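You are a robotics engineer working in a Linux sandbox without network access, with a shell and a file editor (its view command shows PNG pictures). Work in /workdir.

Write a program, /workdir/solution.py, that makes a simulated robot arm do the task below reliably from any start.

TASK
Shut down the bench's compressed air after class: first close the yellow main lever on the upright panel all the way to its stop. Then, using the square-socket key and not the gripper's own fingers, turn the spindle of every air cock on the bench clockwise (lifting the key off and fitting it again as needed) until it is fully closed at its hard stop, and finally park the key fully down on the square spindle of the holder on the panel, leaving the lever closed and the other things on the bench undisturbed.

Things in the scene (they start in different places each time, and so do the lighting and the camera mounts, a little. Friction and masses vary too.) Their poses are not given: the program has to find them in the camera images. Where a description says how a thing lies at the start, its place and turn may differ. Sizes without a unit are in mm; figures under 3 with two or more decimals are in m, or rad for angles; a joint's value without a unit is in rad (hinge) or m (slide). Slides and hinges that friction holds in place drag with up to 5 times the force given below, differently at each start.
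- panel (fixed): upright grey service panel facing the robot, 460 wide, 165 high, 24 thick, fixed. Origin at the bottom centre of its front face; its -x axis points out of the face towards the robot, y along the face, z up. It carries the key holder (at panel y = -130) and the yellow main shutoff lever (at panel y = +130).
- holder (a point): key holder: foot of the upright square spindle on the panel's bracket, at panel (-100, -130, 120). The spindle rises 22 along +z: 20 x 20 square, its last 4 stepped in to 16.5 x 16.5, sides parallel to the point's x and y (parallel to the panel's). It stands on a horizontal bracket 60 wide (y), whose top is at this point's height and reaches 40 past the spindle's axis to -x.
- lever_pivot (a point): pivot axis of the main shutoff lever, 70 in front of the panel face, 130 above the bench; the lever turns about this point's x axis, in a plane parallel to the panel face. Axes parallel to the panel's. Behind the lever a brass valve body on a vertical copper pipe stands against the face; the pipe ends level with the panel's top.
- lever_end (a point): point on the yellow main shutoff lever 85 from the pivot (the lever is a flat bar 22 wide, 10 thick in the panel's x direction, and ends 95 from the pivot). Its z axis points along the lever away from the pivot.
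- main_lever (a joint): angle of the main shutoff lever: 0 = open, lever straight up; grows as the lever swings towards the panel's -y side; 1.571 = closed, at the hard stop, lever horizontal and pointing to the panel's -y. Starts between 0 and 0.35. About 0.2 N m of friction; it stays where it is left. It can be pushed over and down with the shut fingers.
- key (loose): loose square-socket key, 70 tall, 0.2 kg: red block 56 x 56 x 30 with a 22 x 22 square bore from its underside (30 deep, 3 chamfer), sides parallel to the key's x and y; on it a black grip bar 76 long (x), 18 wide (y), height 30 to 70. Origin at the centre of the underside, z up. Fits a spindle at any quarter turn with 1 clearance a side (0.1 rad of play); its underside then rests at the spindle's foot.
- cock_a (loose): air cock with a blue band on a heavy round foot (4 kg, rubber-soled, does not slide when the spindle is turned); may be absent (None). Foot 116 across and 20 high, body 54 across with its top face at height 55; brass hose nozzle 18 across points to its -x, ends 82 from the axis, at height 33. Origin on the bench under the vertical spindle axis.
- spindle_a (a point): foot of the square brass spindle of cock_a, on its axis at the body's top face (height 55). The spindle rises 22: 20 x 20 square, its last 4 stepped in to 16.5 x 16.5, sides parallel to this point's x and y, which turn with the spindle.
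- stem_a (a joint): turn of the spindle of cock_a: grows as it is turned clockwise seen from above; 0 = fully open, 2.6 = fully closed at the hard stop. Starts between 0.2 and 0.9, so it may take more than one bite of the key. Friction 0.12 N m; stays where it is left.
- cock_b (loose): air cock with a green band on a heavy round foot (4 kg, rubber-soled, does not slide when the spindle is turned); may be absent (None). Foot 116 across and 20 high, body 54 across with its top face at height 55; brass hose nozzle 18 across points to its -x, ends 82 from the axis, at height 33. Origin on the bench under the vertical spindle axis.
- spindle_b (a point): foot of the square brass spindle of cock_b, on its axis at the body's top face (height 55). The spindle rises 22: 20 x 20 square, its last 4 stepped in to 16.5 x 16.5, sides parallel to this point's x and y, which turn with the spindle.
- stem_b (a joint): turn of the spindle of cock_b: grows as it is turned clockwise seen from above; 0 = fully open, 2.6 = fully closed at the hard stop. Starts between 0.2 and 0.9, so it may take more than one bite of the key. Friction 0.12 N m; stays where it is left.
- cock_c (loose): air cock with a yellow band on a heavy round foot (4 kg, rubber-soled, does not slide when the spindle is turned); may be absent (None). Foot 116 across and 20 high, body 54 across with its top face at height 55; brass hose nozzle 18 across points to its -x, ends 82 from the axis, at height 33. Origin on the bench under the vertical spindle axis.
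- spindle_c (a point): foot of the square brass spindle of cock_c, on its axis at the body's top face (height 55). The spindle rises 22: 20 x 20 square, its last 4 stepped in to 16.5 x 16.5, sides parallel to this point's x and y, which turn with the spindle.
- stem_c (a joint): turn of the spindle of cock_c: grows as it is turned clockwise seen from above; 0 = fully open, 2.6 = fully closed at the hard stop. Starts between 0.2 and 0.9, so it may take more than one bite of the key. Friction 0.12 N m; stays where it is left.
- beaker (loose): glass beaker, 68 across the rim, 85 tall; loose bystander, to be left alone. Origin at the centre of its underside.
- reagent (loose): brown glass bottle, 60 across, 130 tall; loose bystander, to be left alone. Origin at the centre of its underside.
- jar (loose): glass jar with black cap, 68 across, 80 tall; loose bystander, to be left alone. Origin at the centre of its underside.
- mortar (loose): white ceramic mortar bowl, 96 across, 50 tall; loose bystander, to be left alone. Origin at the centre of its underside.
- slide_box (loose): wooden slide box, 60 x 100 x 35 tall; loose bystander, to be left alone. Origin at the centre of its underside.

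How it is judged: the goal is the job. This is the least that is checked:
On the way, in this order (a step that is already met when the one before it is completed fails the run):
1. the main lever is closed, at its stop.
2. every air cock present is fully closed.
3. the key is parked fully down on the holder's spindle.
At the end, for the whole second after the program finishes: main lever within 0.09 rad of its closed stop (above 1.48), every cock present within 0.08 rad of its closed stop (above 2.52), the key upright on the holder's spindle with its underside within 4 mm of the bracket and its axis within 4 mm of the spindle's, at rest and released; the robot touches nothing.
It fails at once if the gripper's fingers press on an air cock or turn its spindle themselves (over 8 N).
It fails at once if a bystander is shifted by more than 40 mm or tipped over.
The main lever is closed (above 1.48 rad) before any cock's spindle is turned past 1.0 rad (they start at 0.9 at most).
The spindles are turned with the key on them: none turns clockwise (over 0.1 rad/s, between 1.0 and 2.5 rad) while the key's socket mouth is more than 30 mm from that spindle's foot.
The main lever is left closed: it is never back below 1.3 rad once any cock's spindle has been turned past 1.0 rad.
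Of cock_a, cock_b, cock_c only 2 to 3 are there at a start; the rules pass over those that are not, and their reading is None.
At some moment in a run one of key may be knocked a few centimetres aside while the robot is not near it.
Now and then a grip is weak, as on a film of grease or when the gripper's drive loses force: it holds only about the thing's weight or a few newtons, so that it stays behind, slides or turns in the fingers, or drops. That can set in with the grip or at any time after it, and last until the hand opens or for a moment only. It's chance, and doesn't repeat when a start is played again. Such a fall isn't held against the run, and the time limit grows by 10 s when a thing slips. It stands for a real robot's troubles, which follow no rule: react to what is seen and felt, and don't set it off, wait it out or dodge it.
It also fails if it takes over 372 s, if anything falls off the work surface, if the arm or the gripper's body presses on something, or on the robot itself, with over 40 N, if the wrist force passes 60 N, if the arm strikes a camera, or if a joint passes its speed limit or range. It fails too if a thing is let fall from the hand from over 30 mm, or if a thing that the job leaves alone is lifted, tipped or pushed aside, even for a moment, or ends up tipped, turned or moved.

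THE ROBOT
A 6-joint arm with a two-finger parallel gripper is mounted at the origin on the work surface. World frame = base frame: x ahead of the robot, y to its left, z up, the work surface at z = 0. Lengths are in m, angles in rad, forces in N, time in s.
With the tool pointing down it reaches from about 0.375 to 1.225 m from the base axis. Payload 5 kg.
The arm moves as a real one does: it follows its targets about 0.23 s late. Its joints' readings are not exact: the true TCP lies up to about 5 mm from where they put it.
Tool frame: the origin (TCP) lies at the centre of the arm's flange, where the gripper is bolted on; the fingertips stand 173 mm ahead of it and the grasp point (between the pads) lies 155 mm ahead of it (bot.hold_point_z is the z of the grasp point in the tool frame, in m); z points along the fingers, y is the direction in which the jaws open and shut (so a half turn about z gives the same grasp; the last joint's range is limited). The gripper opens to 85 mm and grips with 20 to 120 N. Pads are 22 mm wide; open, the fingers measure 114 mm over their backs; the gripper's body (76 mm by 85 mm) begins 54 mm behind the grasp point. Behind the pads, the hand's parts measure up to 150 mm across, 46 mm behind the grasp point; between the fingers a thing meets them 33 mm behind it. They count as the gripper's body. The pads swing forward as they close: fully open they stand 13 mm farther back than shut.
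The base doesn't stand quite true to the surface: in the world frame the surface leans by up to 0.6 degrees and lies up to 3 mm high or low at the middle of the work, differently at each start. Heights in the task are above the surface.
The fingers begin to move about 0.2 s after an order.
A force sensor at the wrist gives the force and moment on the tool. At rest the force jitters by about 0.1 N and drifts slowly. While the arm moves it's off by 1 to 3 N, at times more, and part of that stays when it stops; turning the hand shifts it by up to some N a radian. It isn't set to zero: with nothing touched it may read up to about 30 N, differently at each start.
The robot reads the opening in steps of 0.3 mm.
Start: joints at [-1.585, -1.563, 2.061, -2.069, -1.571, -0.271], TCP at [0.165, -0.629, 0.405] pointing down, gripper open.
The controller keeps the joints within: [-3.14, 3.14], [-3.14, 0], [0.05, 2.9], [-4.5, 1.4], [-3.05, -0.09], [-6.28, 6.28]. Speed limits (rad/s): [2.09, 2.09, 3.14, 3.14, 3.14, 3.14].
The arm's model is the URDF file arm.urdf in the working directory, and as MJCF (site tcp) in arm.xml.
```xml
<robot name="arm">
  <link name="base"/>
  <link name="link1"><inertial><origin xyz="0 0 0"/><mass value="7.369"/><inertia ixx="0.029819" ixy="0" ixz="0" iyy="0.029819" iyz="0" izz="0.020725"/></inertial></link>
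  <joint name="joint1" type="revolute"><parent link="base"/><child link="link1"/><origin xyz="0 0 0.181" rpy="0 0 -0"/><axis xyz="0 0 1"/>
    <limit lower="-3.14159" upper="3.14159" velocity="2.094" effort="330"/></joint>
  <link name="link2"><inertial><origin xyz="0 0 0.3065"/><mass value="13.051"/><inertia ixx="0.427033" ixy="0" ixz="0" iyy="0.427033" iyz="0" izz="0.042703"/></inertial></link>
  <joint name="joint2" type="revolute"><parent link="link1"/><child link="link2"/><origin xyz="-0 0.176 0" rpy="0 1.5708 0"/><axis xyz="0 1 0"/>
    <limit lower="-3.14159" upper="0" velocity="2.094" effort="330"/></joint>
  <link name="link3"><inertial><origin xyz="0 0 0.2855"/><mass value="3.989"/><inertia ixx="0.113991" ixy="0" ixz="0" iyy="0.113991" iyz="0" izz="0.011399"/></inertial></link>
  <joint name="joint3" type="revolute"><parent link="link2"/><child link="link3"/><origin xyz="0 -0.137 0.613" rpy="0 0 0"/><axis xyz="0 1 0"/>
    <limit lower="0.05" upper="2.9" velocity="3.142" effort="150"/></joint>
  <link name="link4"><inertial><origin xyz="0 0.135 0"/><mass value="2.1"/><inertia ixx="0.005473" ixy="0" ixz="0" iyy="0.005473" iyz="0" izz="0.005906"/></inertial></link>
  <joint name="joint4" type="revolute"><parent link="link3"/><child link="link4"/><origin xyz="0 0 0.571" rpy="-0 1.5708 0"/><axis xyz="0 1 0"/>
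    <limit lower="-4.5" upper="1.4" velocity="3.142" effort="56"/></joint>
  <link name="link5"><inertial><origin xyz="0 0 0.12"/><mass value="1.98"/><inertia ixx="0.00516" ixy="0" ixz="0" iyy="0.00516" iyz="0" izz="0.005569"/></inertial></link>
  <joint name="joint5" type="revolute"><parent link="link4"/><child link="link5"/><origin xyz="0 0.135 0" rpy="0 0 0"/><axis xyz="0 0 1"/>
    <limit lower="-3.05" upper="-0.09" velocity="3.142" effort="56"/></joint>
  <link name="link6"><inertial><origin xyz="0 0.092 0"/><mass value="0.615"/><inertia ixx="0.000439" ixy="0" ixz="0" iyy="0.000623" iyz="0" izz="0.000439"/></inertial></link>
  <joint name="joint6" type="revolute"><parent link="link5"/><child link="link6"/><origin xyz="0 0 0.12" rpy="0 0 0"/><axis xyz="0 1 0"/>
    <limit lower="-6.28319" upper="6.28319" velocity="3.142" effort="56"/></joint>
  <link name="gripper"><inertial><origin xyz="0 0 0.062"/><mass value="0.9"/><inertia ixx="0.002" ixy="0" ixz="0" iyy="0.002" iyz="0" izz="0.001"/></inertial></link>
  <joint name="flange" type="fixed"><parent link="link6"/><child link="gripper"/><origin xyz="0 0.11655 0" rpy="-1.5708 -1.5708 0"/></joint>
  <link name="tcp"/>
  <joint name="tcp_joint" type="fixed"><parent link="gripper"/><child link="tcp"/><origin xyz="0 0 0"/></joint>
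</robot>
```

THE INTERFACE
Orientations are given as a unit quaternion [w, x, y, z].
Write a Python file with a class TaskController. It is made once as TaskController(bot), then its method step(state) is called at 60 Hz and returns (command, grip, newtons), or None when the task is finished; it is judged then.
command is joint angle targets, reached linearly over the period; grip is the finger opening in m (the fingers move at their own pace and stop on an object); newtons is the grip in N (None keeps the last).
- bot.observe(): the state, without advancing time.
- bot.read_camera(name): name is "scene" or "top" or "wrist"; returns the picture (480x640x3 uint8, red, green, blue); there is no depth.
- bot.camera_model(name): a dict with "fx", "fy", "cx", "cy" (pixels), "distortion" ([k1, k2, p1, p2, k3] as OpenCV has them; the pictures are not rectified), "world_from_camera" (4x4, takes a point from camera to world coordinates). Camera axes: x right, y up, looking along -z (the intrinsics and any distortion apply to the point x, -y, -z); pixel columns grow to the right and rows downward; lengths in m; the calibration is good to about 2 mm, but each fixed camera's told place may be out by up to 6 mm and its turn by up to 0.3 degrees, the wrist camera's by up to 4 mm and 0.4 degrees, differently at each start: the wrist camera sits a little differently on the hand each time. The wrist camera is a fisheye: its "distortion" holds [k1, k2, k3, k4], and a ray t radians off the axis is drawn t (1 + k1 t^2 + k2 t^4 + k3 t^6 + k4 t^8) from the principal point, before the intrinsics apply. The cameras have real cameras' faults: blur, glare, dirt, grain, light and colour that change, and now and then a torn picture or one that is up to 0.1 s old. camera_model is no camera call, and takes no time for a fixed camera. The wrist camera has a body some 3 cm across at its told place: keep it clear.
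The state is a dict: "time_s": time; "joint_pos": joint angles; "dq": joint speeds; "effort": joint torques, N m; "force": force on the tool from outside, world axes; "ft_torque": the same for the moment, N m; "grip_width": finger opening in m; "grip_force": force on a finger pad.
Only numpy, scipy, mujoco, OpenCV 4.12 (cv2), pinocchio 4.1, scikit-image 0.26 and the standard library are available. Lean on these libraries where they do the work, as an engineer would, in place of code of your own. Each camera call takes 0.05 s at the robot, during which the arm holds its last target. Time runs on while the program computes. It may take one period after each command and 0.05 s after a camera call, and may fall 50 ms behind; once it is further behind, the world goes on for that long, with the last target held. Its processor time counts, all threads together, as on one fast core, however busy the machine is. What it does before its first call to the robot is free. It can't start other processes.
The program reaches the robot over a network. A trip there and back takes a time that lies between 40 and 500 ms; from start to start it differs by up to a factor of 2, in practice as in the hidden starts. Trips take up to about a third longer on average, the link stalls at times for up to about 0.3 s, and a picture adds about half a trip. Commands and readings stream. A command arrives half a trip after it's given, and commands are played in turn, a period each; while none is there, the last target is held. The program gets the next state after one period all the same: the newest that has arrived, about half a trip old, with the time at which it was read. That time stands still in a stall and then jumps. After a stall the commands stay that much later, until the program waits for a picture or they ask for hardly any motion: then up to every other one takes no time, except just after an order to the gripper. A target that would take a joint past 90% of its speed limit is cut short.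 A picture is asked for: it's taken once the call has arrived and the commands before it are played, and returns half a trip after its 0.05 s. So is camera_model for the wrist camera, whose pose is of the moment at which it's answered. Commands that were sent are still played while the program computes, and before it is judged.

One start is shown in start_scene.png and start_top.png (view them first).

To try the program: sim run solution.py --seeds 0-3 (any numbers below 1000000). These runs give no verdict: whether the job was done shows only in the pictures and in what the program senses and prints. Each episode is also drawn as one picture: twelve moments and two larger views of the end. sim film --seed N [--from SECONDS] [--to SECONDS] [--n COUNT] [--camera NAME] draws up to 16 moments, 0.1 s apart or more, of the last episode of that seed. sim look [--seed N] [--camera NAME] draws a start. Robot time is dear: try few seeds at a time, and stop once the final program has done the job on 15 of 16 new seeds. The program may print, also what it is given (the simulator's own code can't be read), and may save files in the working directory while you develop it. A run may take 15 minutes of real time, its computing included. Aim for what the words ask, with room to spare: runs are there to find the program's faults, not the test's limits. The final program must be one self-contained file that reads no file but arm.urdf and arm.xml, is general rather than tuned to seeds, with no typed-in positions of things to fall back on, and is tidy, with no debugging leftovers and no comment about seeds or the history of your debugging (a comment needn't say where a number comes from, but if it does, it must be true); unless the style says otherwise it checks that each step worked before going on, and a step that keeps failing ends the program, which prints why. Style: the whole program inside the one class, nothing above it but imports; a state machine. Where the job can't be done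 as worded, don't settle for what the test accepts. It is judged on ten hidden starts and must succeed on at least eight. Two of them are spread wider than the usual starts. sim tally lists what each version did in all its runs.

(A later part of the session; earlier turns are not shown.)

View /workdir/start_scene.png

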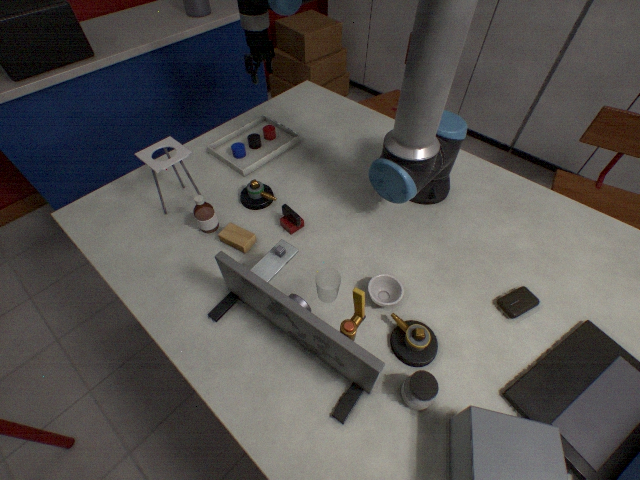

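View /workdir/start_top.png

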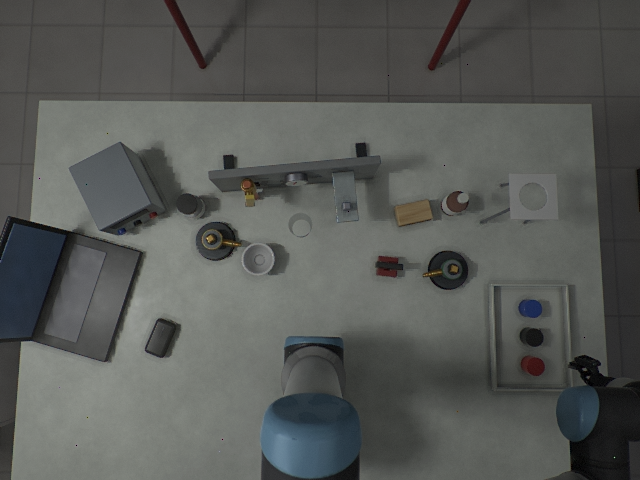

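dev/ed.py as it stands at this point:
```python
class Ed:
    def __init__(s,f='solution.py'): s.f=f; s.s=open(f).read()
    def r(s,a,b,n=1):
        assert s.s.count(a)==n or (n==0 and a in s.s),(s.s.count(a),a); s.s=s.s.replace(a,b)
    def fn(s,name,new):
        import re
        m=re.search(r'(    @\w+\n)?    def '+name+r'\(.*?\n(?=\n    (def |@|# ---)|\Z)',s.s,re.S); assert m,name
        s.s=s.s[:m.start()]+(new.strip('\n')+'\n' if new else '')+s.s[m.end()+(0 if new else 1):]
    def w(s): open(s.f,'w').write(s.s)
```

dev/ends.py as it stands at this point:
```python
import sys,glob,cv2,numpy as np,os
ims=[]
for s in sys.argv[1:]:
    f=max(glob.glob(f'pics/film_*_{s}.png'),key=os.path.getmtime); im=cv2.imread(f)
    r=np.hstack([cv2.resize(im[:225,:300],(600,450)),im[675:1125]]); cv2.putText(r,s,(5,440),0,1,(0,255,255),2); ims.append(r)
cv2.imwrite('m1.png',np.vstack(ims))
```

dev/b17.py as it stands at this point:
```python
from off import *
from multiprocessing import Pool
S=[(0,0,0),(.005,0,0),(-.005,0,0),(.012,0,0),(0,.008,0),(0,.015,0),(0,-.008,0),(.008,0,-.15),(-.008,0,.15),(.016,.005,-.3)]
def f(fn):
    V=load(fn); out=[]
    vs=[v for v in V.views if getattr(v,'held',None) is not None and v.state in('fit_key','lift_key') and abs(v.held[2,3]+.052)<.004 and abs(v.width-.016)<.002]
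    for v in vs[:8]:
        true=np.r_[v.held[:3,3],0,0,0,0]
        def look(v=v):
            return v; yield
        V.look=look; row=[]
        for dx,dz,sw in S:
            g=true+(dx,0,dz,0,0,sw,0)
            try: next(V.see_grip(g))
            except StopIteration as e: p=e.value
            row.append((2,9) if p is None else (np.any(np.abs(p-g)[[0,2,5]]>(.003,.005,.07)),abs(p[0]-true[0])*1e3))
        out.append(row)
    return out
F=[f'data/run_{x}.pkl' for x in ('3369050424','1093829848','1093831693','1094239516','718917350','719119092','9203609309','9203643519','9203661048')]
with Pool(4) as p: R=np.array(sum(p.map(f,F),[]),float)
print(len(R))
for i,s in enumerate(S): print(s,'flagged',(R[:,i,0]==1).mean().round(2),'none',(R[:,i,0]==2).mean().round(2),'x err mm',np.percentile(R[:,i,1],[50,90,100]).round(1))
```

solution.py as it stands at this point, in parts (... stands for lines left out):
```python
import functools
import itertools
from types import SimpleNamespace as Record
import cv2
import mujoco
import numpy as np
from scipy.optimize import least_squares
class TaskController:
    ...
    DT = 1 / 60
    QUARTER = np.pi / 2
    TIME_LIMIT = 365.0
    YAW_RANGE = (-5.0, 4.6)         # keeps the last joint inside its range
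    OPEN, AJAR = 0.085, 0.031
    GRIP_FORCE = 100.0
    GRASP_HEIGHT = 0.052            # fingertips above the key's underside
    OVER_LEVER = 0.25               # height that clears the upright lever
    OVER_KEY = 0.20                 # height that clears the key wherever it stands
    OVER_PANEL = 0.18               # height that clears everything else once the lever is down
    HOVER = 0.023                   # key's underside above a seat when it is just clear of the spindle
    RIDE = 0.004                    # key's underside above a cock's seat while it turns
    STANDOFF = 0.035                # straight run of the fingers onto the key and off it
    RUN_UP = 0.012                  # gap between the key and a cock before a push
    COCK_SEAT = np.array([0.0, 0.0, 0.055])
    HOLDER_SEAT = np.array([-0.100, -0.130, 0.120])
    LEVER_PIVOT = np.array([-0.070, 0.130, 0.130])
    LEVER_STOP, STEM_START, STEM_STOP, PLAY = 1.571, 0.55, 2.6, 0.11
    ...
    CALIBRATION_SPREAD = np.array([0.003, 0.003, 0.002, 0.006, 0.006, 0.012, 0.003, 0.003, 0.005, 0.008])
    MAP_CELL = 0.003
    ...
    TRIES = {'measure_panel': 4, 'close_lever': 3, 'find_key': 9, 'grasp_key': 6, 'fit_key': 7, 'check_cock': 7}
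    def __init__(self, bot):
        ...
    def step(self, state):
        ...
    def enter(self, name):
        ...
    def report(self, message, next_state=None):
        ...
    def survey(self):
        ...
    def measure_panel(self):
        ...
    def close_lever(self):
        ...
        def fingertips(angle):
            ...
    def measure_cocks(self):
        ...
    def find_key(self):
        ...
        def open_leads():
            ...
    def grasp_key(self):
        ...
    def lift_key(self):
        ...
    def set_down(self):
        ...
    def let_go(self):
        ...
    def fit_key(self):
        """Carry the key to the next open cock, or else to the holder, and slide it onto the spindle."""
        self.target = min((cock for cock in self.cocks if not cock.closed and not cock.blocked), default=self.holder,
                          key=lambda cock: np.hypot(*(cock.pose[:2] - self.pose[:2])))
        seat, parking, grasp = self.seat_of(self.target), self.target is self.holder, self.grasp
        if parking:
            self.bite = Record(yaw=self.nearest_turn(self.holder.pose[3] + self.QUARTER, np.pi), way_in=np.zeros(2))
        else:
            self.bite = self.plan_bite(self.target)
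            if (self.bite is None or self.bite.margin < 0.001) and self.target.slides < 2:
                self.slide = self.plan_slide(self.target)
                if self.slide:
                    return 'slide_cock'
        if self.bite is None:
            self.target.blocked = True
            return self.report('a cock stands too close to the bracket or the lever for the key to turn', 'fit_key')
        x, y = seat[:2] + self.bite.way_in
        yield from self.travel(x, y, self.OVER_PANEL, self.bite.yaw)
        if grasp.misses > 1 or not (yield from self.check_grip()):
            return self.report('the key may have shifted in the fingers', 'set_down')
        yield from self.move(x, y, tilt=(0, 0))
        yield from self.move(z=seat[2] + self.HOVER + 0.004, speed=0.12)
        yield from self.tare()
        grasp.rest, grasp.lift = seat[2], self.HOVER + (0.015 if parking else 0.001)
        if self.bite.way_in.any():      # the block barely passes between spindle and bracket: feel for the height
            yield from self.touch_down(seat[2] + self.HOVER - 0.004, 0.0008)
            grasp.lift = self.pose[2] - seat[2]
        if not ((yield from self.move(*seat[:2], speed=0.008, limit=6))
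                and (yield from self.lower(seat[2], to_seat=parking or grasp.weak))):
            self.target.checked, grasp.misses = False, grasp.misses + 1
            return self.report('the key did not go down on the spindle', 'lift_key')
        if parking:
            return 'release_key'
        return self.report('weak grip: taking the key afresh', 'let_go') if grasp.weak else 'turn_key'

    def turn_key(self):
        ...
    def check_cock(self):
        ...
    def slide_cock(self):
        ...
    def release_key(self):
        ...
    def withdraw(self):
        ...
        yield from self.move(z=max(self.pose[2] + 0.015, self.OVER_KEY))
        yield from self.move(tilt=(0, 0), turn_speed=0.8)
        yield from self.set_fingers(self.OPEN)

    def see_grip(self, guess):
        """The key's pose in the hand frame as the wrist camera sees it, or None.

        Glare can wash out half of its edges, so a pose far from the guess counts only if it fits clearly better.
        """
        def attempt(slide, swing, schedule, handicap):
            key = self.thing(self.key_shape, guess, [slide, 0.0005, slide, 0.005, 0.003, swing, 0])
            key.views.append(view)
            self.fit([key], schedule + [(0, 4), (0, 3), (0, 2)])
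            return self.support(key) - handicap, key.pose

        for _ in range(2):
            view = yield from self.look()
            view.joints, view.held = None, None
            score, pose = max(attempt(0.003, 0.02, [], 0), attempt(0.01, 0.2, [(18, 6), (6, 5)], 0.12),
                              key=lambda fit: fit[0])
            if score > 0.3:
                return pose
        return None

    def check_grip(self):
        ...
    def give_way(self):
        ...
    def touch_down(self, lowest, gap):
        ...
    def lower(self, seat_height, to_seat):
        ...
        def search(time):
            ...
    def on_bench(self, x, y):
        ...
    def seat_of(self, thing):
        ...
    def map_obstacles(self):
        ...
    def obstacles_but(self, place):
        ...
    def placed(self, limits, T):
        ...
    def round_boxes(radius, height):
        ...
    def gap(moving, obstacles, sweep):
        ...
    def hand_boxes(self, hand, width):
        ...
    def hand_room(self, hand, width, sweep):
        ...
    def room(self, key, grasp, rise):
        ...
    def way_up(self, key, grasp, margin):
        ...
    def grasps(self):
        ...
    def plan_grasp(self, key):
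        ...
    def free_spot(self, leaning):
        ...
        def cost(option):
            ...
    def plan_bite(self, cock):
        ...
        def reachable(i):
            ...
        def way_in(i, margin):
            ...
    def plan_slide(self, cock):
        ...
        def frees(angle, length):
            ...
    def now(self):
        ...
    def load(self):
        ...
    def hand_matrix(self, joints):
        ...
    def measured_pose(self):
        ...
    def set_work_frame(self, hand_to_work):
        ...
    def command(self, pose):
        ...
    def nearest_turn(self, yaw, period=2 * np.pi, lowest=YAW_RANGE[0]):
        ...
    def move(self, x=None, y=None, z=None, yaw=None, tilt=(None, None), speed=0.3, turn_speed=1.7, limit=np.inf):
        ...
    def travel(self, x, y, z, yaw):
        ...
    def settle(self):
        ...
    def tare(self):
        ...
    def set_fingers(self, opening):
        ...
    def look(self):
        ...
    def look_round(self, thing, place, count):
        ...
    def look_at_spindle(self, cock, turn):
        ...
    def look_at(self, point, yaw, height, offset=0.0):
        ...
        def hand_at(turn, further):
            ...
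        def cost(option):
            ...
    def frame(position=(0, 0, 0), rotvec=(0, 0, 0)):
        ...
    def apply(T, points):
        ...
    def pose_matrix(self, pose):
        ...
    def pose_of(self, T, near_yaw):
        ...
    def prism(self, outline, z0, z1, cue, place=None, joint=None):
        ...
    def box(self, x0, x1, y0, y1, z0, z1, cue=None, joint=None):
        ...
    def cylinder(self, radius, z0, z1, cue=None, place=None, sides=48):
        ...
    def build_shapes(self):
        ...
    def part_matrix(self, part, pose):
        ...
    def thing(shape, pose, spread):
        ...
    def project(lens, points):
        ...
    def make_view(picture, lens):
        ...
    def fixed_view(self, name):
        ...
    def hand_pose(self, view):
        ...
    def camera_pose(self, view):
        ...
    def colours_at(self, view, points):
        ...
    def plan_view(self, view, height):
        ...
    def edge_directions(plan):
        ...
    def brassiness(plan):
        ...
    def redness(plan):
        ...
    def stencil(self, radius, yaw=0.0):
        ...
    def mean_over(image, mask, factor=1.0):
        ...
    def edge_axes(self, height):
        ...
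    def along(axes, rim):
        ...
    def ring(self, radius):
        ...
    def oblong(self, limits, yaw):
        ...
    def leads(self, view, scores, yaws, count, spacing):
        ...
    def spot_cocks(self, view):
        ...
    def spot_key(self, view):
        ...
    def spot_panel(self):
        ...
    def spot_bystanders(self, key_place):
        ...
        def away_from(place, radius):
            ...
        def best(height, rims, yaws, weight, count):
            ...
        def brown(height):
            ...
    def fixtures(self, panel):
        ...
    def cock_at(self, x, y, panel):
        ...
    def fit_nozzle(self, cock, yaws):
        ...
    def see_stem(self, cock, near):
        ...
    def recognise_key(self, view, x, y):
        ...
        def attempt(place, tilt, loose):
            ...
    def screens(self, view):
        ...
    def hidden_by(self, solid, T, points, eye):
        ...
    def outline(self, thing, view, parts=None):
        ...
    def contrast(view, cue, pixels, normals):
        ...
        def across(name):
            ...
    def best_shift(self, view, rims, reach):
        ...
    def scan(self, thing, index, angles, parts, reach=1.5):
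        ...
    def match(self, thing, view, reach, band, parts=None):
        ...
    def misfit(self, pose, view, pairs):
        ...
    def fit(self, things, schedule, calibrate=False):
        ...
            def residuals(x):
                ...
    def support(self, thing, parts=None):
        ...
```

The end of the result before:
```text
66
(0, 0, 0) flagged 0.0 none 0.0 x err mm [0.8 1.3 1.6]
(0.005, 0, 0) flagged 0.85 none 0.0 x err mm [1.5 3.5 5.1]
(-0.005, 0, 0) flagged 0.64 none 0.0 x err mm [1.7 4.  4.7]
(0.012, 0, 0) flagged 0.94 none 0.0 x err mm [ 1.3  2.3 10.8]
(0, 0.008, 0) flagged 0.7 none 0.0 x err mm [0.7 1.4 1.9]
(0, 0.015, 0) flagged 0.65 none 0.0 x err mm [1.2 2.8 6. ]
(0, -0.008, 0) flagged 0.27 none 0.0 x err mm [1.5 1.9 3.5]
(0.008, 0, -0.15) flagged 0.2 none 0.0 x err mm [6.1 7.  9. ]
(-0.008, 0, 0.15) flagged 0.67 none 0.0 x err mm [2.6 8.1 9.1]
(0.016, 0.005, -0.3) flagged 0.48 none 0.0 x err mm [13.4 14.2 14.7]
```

```bash
cd /workdir && cp solution.py /tmp/s.py; for h in 0.04 -1; do sed "s/(6, 5)\], 0.12)/(6, 5)], $h)/" /tmp/s.py > solution.py; echo h=$h; python dev/b17.py; done; cp /tmp/s.py solution.py
```

```text
h=0.04
66
(0, 0, 0) flagged 0.0 none 0.0 x err mm [0.8 1.4 2.5]
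(0.005, 0, 0) flagged 1.0 none 0.0 x err mm [1.4 2.4 3.9]
(-0.005, 0, 0) flagged 0.77 none 0.0 x err mm [1.4 2.7 4.4]
(0.012, 0, 0) flagged 0.94 none 0.0 x err mm [ 1.3  2.3 10.8]
(0, 0.008, 0) flagged 0.83 none 0.0 x err mm [0.9 2.1 3.2]
(0, 0.015, 0) flagged 0.76 none 0.0 x err mm [1.4 5.1 8.4]
(0, -0.008, 0) flagged 0.64 none 0.0 x err mm [1.5 2.4 3.5]
(0.008, 0, -0.15) flagged 0.71 none 0.0 x err mm [2.4 6.7 7.2]
(-0.008, 0, 0.15) flagged 0.82 none 0.0 x err mm [2.6 7.  9. ]
(0.016, 0.005, -0.3) flagged 0.89 none 0.0 x err mm [ 5.4 13.2 16. ]
h=-1
66
(0, 0, 0) flagged 0.02 none 0.0 x err mm [1.4 2.1 2.9]
(0.005, 0, 0) flagged 1.0 none 0.0 x err mm [1.4 2.4 3.9]
(-0.005, 0, 0) flagged 0.83 none 0.0 x err mm [1.3 2.1 3. ]
(0.012, 0, 0) flagged 0.94 none 0.0 x err mm [ 1.3  2.3 12.3]
(0, 0.008, 0) flagged 1.0 none 0.0 x err mm [1.2 2.1 3.2]
(0, 0.015, 0) flagged 0.97 none 0.0 x err mm [ 1.7  6.  10.4]
(0, -0.008, 0) flagged 0.86 none 0.0 x err mm [1.5 2.6 3.5]
(0.008, 0, -0.15) flagged 0.97 none 0.0 x err mm [1.8 4.7 6.1]
(-0.008, 0, 0.15) flagged 0.88 none 0.0 x err mm [2.5 6.3 8.9]
(0.016, 0.005, -0.3) flagged 0.94 none 0.0 x err mm [ 5.4 10.9 16. ]
```

```bash
cd /workdir && cat > dev/e34.py <<'E'
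from ed import Ed
e=Ed()
e.r("""            score, pose = max(attempt(0.003, 0.02, [], 0), attempt(0.01, 0.2, [(18, 6), (6, 5)], 0.12),
                              key=lambda fit: fit[0])
""","""            near, far = attempt(0.003, 0.02, []), attempt(0.01, 0.2, [(18, 6), (6, 5)])
            score, pose = far if far[0] > near[0] + (-0.05 if self.grasp.weak else 0.05) else near
""")
e.r("def attempt(slide, swing, schedule, handicap):","def attempt(slide, swing, schedule):")
e.r("return self.support(key) - handicap, key.pose","return self.support(key), key.pose")
e.r("Glare can wash out half of its edges, so a pose far from the guess counts only if it fits clearly better.","Glare can wash out half of its edges, so a pose far from the guess counts only if it fits clearly better\n        or the grip is known to be weak.")
e.r("z=seat[2] + self.HOVER + 0.004, speed=0.12","z=seat[2] + self.HOVER + (0.012 if grasp.weak else 0.004), speed=0.12")
e.w()
E
python dev/e34.py; sed -i 's/V=load(fn); out=\[\]/V=load(fn); out=[]; V.grasp=Record(weak=False)/' dev/b17.py; python dev/b17.py | head -3; sim run solution.py --seeds 3007-3010 2>&1 | cut -c1-200; sim tally | tail -1; python dev/ends.py 3007 3008 3009 3010
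```

View /workdir/m1.png

```text
66
(0, 0, 0) flagged 0.0 none 0.0 x err mm [0.8 1.4 2.5]
(0.005, 0, 0) flagged 0.98 none 0.0 x err mm [1.4 2.5 3.9]
seed 3007: ran (245.26 s, 8.49 s of it while the program computed)
  peaks (forces smoothed over 0.04 s; joint_speed as a share of its limit): {'wrist_N': 27.27, 'joint_speed': 0.68}
  printed:
    [ 14.9 s] measure_panel: lever at 0.09 rad
    [ 33.9 s] close_lever: stop felt at 1.59 rad, lever seen at 1.54 rad
    [ 58.4 s] measure_cocks: stems at 0.26, 0.20 rad
    [ 81.4 s] lift_key: awkward grasp: standing the key on a free spot first
    [148.4 s] fit_key: weak grip: taking the key afresh
    [190.5 s] turn_key: turned to 2.67 rad, stop felt
    [194.7 s] check_cock: stem seen at 2.60 rad, closed
    [219.5 s] turn_key: turned to 2.66 rad, stop felt
    [223.8 s] check_cock: stem seen at 2.61 rad, closed
    [243.8 s] release_key: done: lever closed, 2 cocks closed, key parked
seed 3008: ran (270.96 s, 13.37 s of it while the program computed)
  peaks (forces smoothed over 0.04 s; joint_speed as a share of its limit): {'wrist_N': 35.51, 'joint_speed': 0.66}
  printed:
    [ 15.0 s] measure_panel: lever at 0.23 rad
    [ 35.3 s] close_lever: stop felt at 1.62 rad, lever seen at 1.54 rad
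    [ 66.9 s] measure_cocks: stems at 0.37, 0.87, 0.35 rad
    [ 88.4 s] lift_key: weak grip: taking the key afresh
    [106.3 s] lift_key: weak grip: taking the key afresh
    [162.3 s] slide_cock: no room for the key to turn: slid the cock 23 mm
    [185.7 s] turn_key: turned to 2.66 rad, stop felt
    [190.9 s] check_cock: stem seen at 2.61 rad, closed
    [214.2 s] turn_key: turned to 2.70 rad, stop felt
    [218.6 s] check_cock: stem seen at 2.62 rad, closed
    [242.6 s] turn_key: turned to 2.66 rad, stop felt
    [247.0 s] check_cock: stem seen at 2.61 rad, closed
    [269.5 s] release_key: done: lever closed, 3 cocks closed, key parked
seed 3009: ran (196.86 s, 8.8 s of it while the program computed)
  peaks (forces smoothed over 0.04 s; joint_speed as a share of its limit): {'wrist_N': 25.81, 'joint_speed': 0.58}
  printed:
    [ 15.2 s] measure_panel: lever at 0.31 rad
    [ 32.8 s] close_lever: stop felt at 1.56 rad, lever seen at 1.54 rad
    [ 66.2 s] measure_cocks: stems at 0.74, 0.75, 0.80 rad
    [108.1 s] turn_key: turned to 2.65 rad, stop felt
    [112.5 s] check_cock: stem seen at 2.59 rad, closed
    [137.5 s] turn_key: turned to 2.70 rad, stop felt
    [141.9 s] check_cock: stem seen at 2.60 rad, closed
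    [167.0 s] turn_key: turned to 2.70 rad, stop felt
    [171.4 s] check_cock: stem seen at 2.66 rad, closed
    [195.4 s] release_key: done: lever closed, 3 cocks closed, key parked
seed 3010: ran (161.02 s, 6.27 s of it while the program computed)
  peaks (forces smoothed over 0.04 s; joint_speed as a share of its limit): {'wrist_N': 17.72, 'joint_speed': 0.58}
  printed:
    [ 15.2 s] measure_panel: lever at 0.23 rad
    [ 33.9 s] close_lever: stop felt at 1.59 rad, lever seen at 1.54 rad
    [ 60.4 s] measure_cocks: stems at 0.61, 0.65 rad
    [102.7 s] turn_key: turned to 2.66 rad, stop felt
    [107.5 s] check_cock: stem seen at 2.62 rad, closed
    [132.1 s] turn_key: turned to 2.70 rad, stop felt
    [136.7 s] check_cock: stem seen at 2.61 rad, closed
    [159.5 s] release_key: done: lever closed, 2 cocks closed, key parked
seed 3007 drawn, picture: /workdir/pics/film_66_3007.png
seed 3008 drawn, picture: /workdir/pics/film_66_3008.png
seed 3009 drawn, picture: /workdir/pics/film_66_3009.png
seed 3010 drawn, picture: /workdir/pics/film_66_3010.png
4 run
version 15, solution.py as it stands: 4 runs, on seeds 3007-3010; peak wrist force 36 N, highest fall 0 mm, largest shift of a thing to be left alone 2 mm
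```

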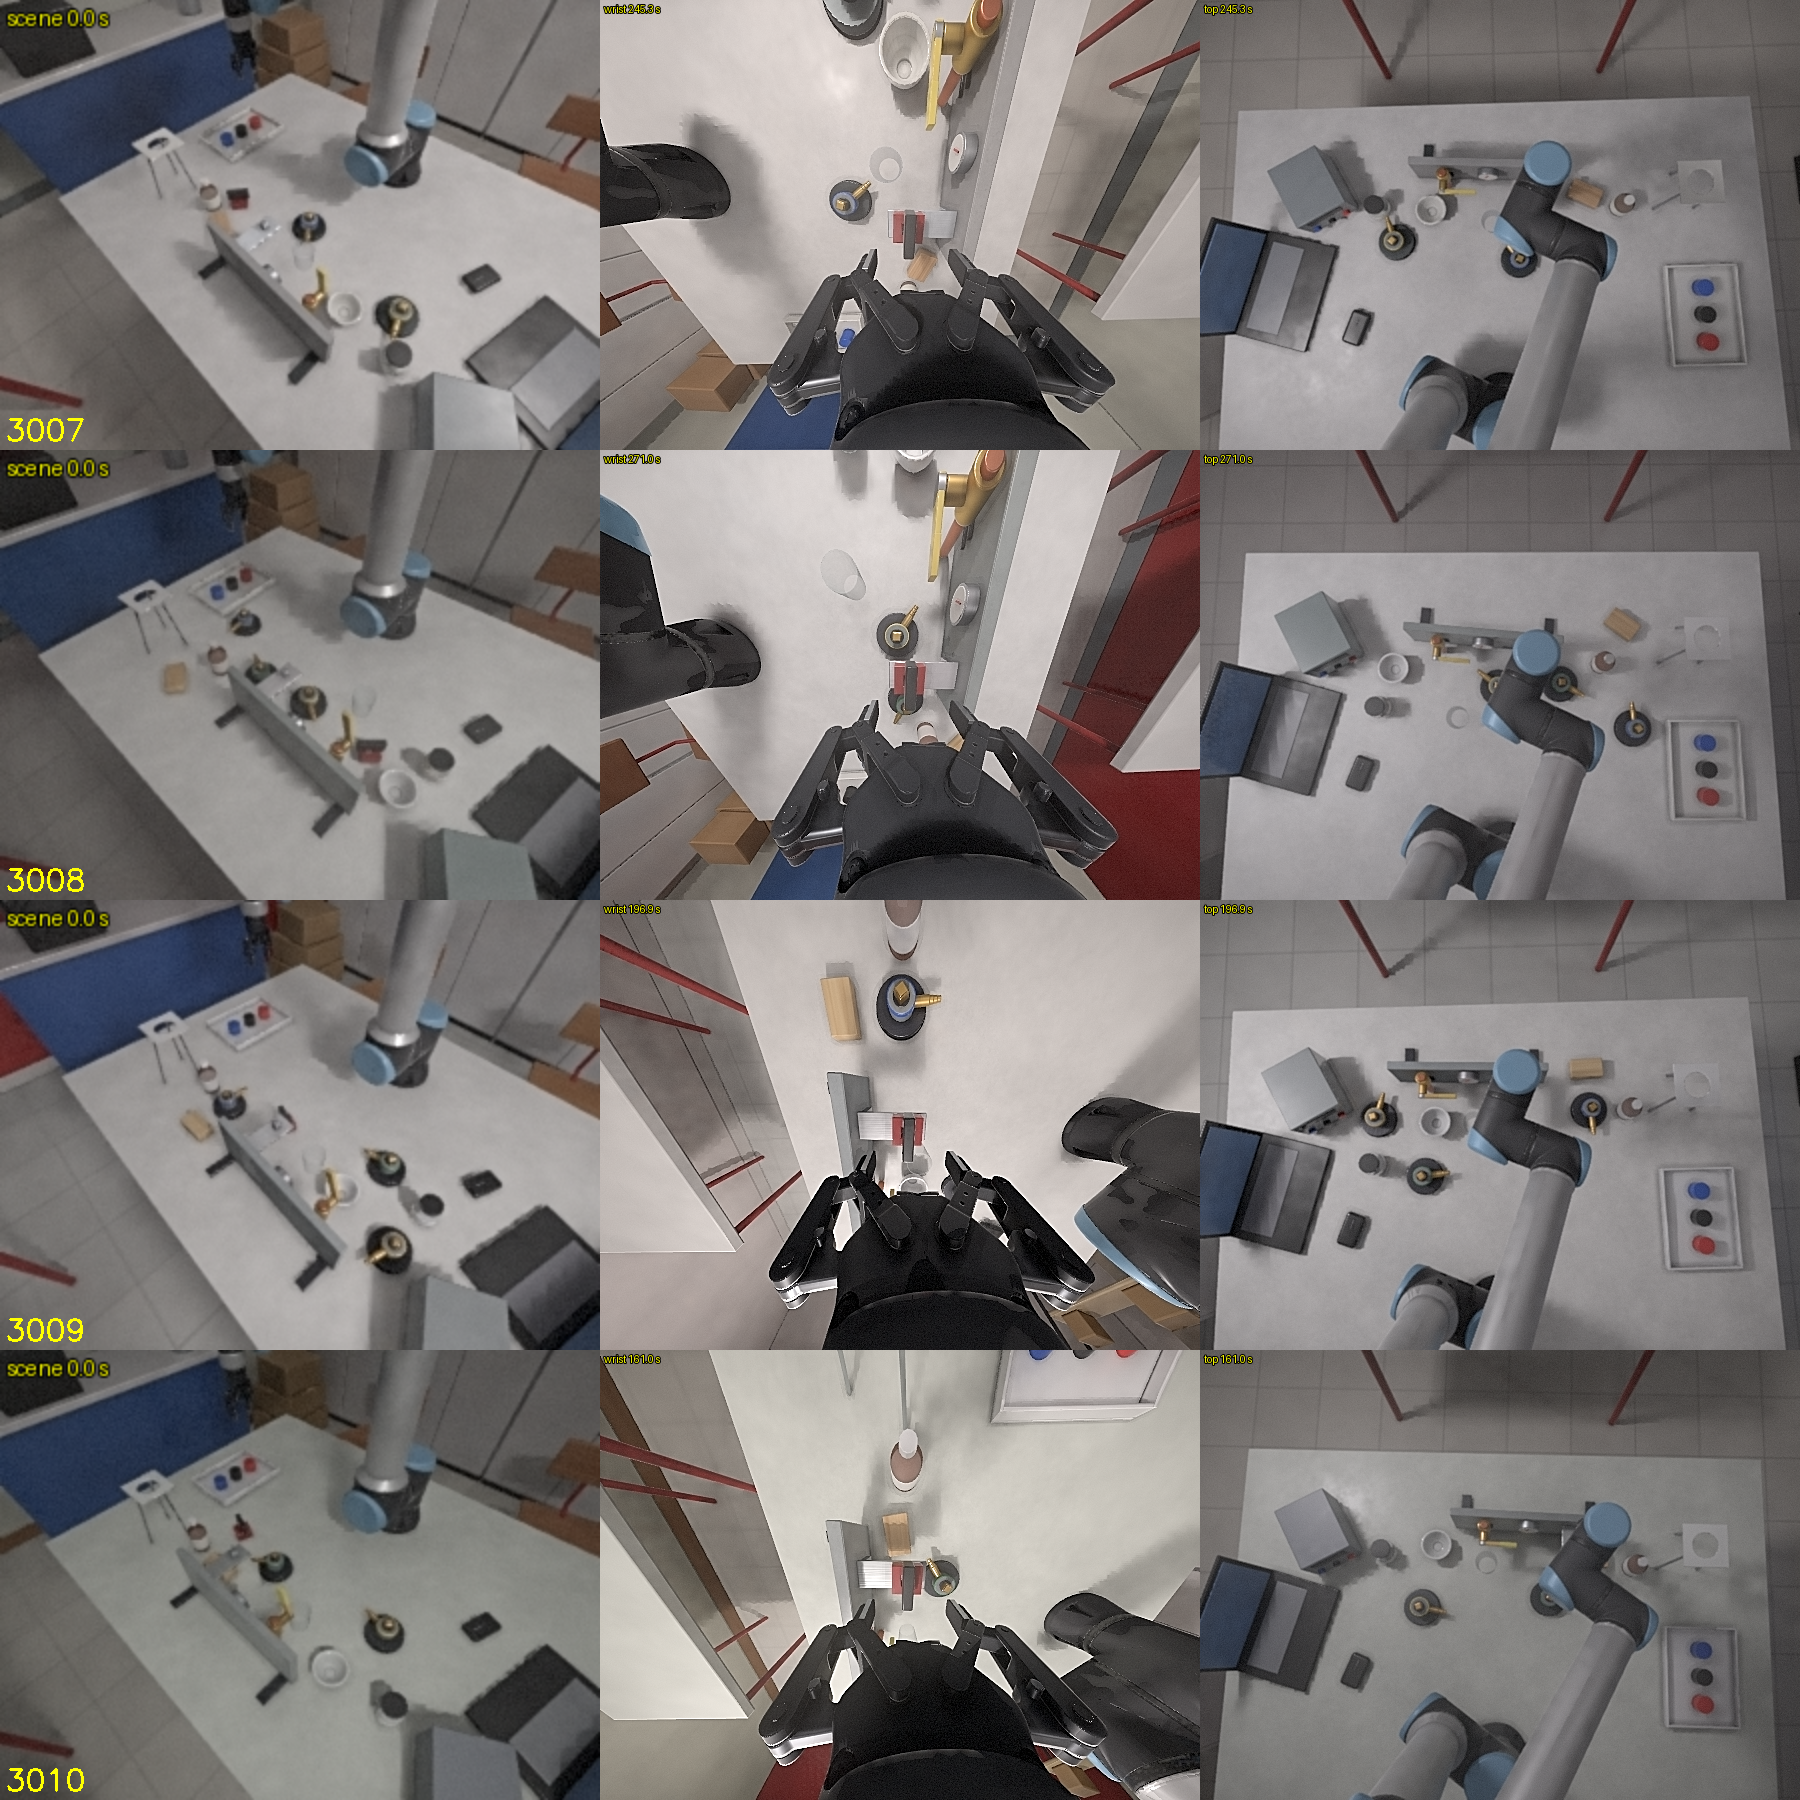

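```bash
cd /workdir && sim run solution.py --seeds 3011-3014 2>&1 | cut -c1-200; sim tally | tail -1; python dev/ends.py 3011 3012 3013 3014
```

View /workdir/m1.png

```text
seed 3011: ran (155.42 s, 6.78 s of it while the program computed)
  peaks (forces smoothed over 0.04 s; joint_speed as a share of its limit): {'wrist_N': 26.99, 'joint_speed': 0.61}
  printed:
    [ 15.0 s] measure_panel: lever at 0.08 rad
    [ 33.8 s] close_lever: stop felt at 1.58 rad, lever seen at 1.54 rad
    [ 56.7 s] measure_cocks: stems at 0.37, 0.65 rad
    [100.6 s] turn_key: turned to 2.68 rad, stop felt
    [104.9 s] check_cock: stem seen at 2.62 rad, closed
    [128.8 s] turn_key: turned to 2.67 rad, stop felt
    [133.1 s] check_cock: stem seen at 2.60 rad, closed
    [154.0 s] release_key: done: lever closed, 2 cocks closed, key parked
seed 3012: ran (199.35 s, 8.97 s of it while the program computed)
  peaks (forces smoothed over 0.04 s; joint_speed as a share of its limit): {'wrist_N': 23.39, 'joint_speed': 0.68}
  printed:
    [ 15.1 s] measure_panel: lever at 0.03 rad
    [ 35.1 s] close_lever: stop felt at 1.60 rad, lever seen at 1.55 rad
    [ 66.7 s] measure_cocks: stems at 0.53, 0.77, 0.22 rad
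    [112.3 s] turn_key: turned to 2.70 rad, stop felt
    [116.6 s] check_cock: stem seen at 2.62 rad, closed
    [142.0 s] turn_key: turned to 2.70 rad, stop felt
    [147.3 s] check_cock: stem seen at 2.63 rad, closed
    [172.1 s] turn_key: turned to 2.67 rad, stop felt
    [176.4 s] check_cock: stem seen at 2.59 rad, closed
    [197.9 s] release_key: done: lever closed, 3 cocks closed, key parked
seed 3013: ran (193.87 s, 9.37 s of it while the program computed)
  peaks (forces smoothed over 0.04 s; joint_speed as a share of its limit): {'wrist_N': 19.9, 'joint_speed': 0.66}
  printed:
    [ 14.9 s] measure_panel: lever at 0.06 rad
    [ 32.2 s] close_lever: stop felt at 1.53 rad, lever seen at 1.56 rad
    [ 64.1 s] measure_cocks: stems at 0.56, 0.57, 0.84 rad
    [109.2 s] turn_key: turned to 2.65 rad, stop felt
    [113.6 s] check_cock: stem seen at 2.58 rad, closed
    [137.4 s] turn_key: turned to 2.64 rad, stop felt
    [141.8 s] check_cock: stem seen at 2.59 rad, closed
    [165.5 s] turn_key: turned to 2.65 rad, stop felt
    [170.1 s] check_cock: stem seen at 2.60 rad, closed
    [192.4 s] release_key: done: lever closed, 3 cocks closed, key parked
seed 3014: ran (202.32 s, 10.02 s of it while the program computed)
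  peaks (forces smoothed over 0.04 s; joint_speed as a share of its limit): {'wrist_N': 24.55, 'joint_speed': 0.59}
  printed:
    [ 15.6 s] measure_panel: lever at 0.06 rad
    [ 35.5 s] close_lever: stop felt at 1.59 rad, lever seen at 1.53 rad
    [ 69.0 s] measure_cocks: stems at 0.19, 0.39, 0.73 rad
    [115.8 s] turn_key: turned to 2.66 rad, stop felt
    [120.3 s] check_cock: stem seen at 2.63 rad, closed
    [145.0 s] turn_key: turned to 2.64 rad, stop felt
    [149.4 s] check_cock: stem seen at 2.59 rad, closed
    [173.7 s] turn_key: turned to 2.67 rad, stop felt
    [178.1 s] check_cock: stem seen at 2.61 rad, closed
    [200.9 s] release_key: done: lever closed, 3 cocks closed, key parked
seed 3011 drawn, picture: /workdir/pics/film_70_3011.png
seed 3012 drawn, picture: /workdir/pics/film_70_3012.png
seed 3013 drawn, picture: /workdir/pics/film_70_3013.png
seed 3014 drawn, picture: /workdir/pics/film_70_3014.png
4 run
version 15, solution.py as it stands: 8 runs, on seeds 3007-3014; peak wrist force 36 N, highest fall 0 mm, largest shift of a thing to be left alone 2 mm
```

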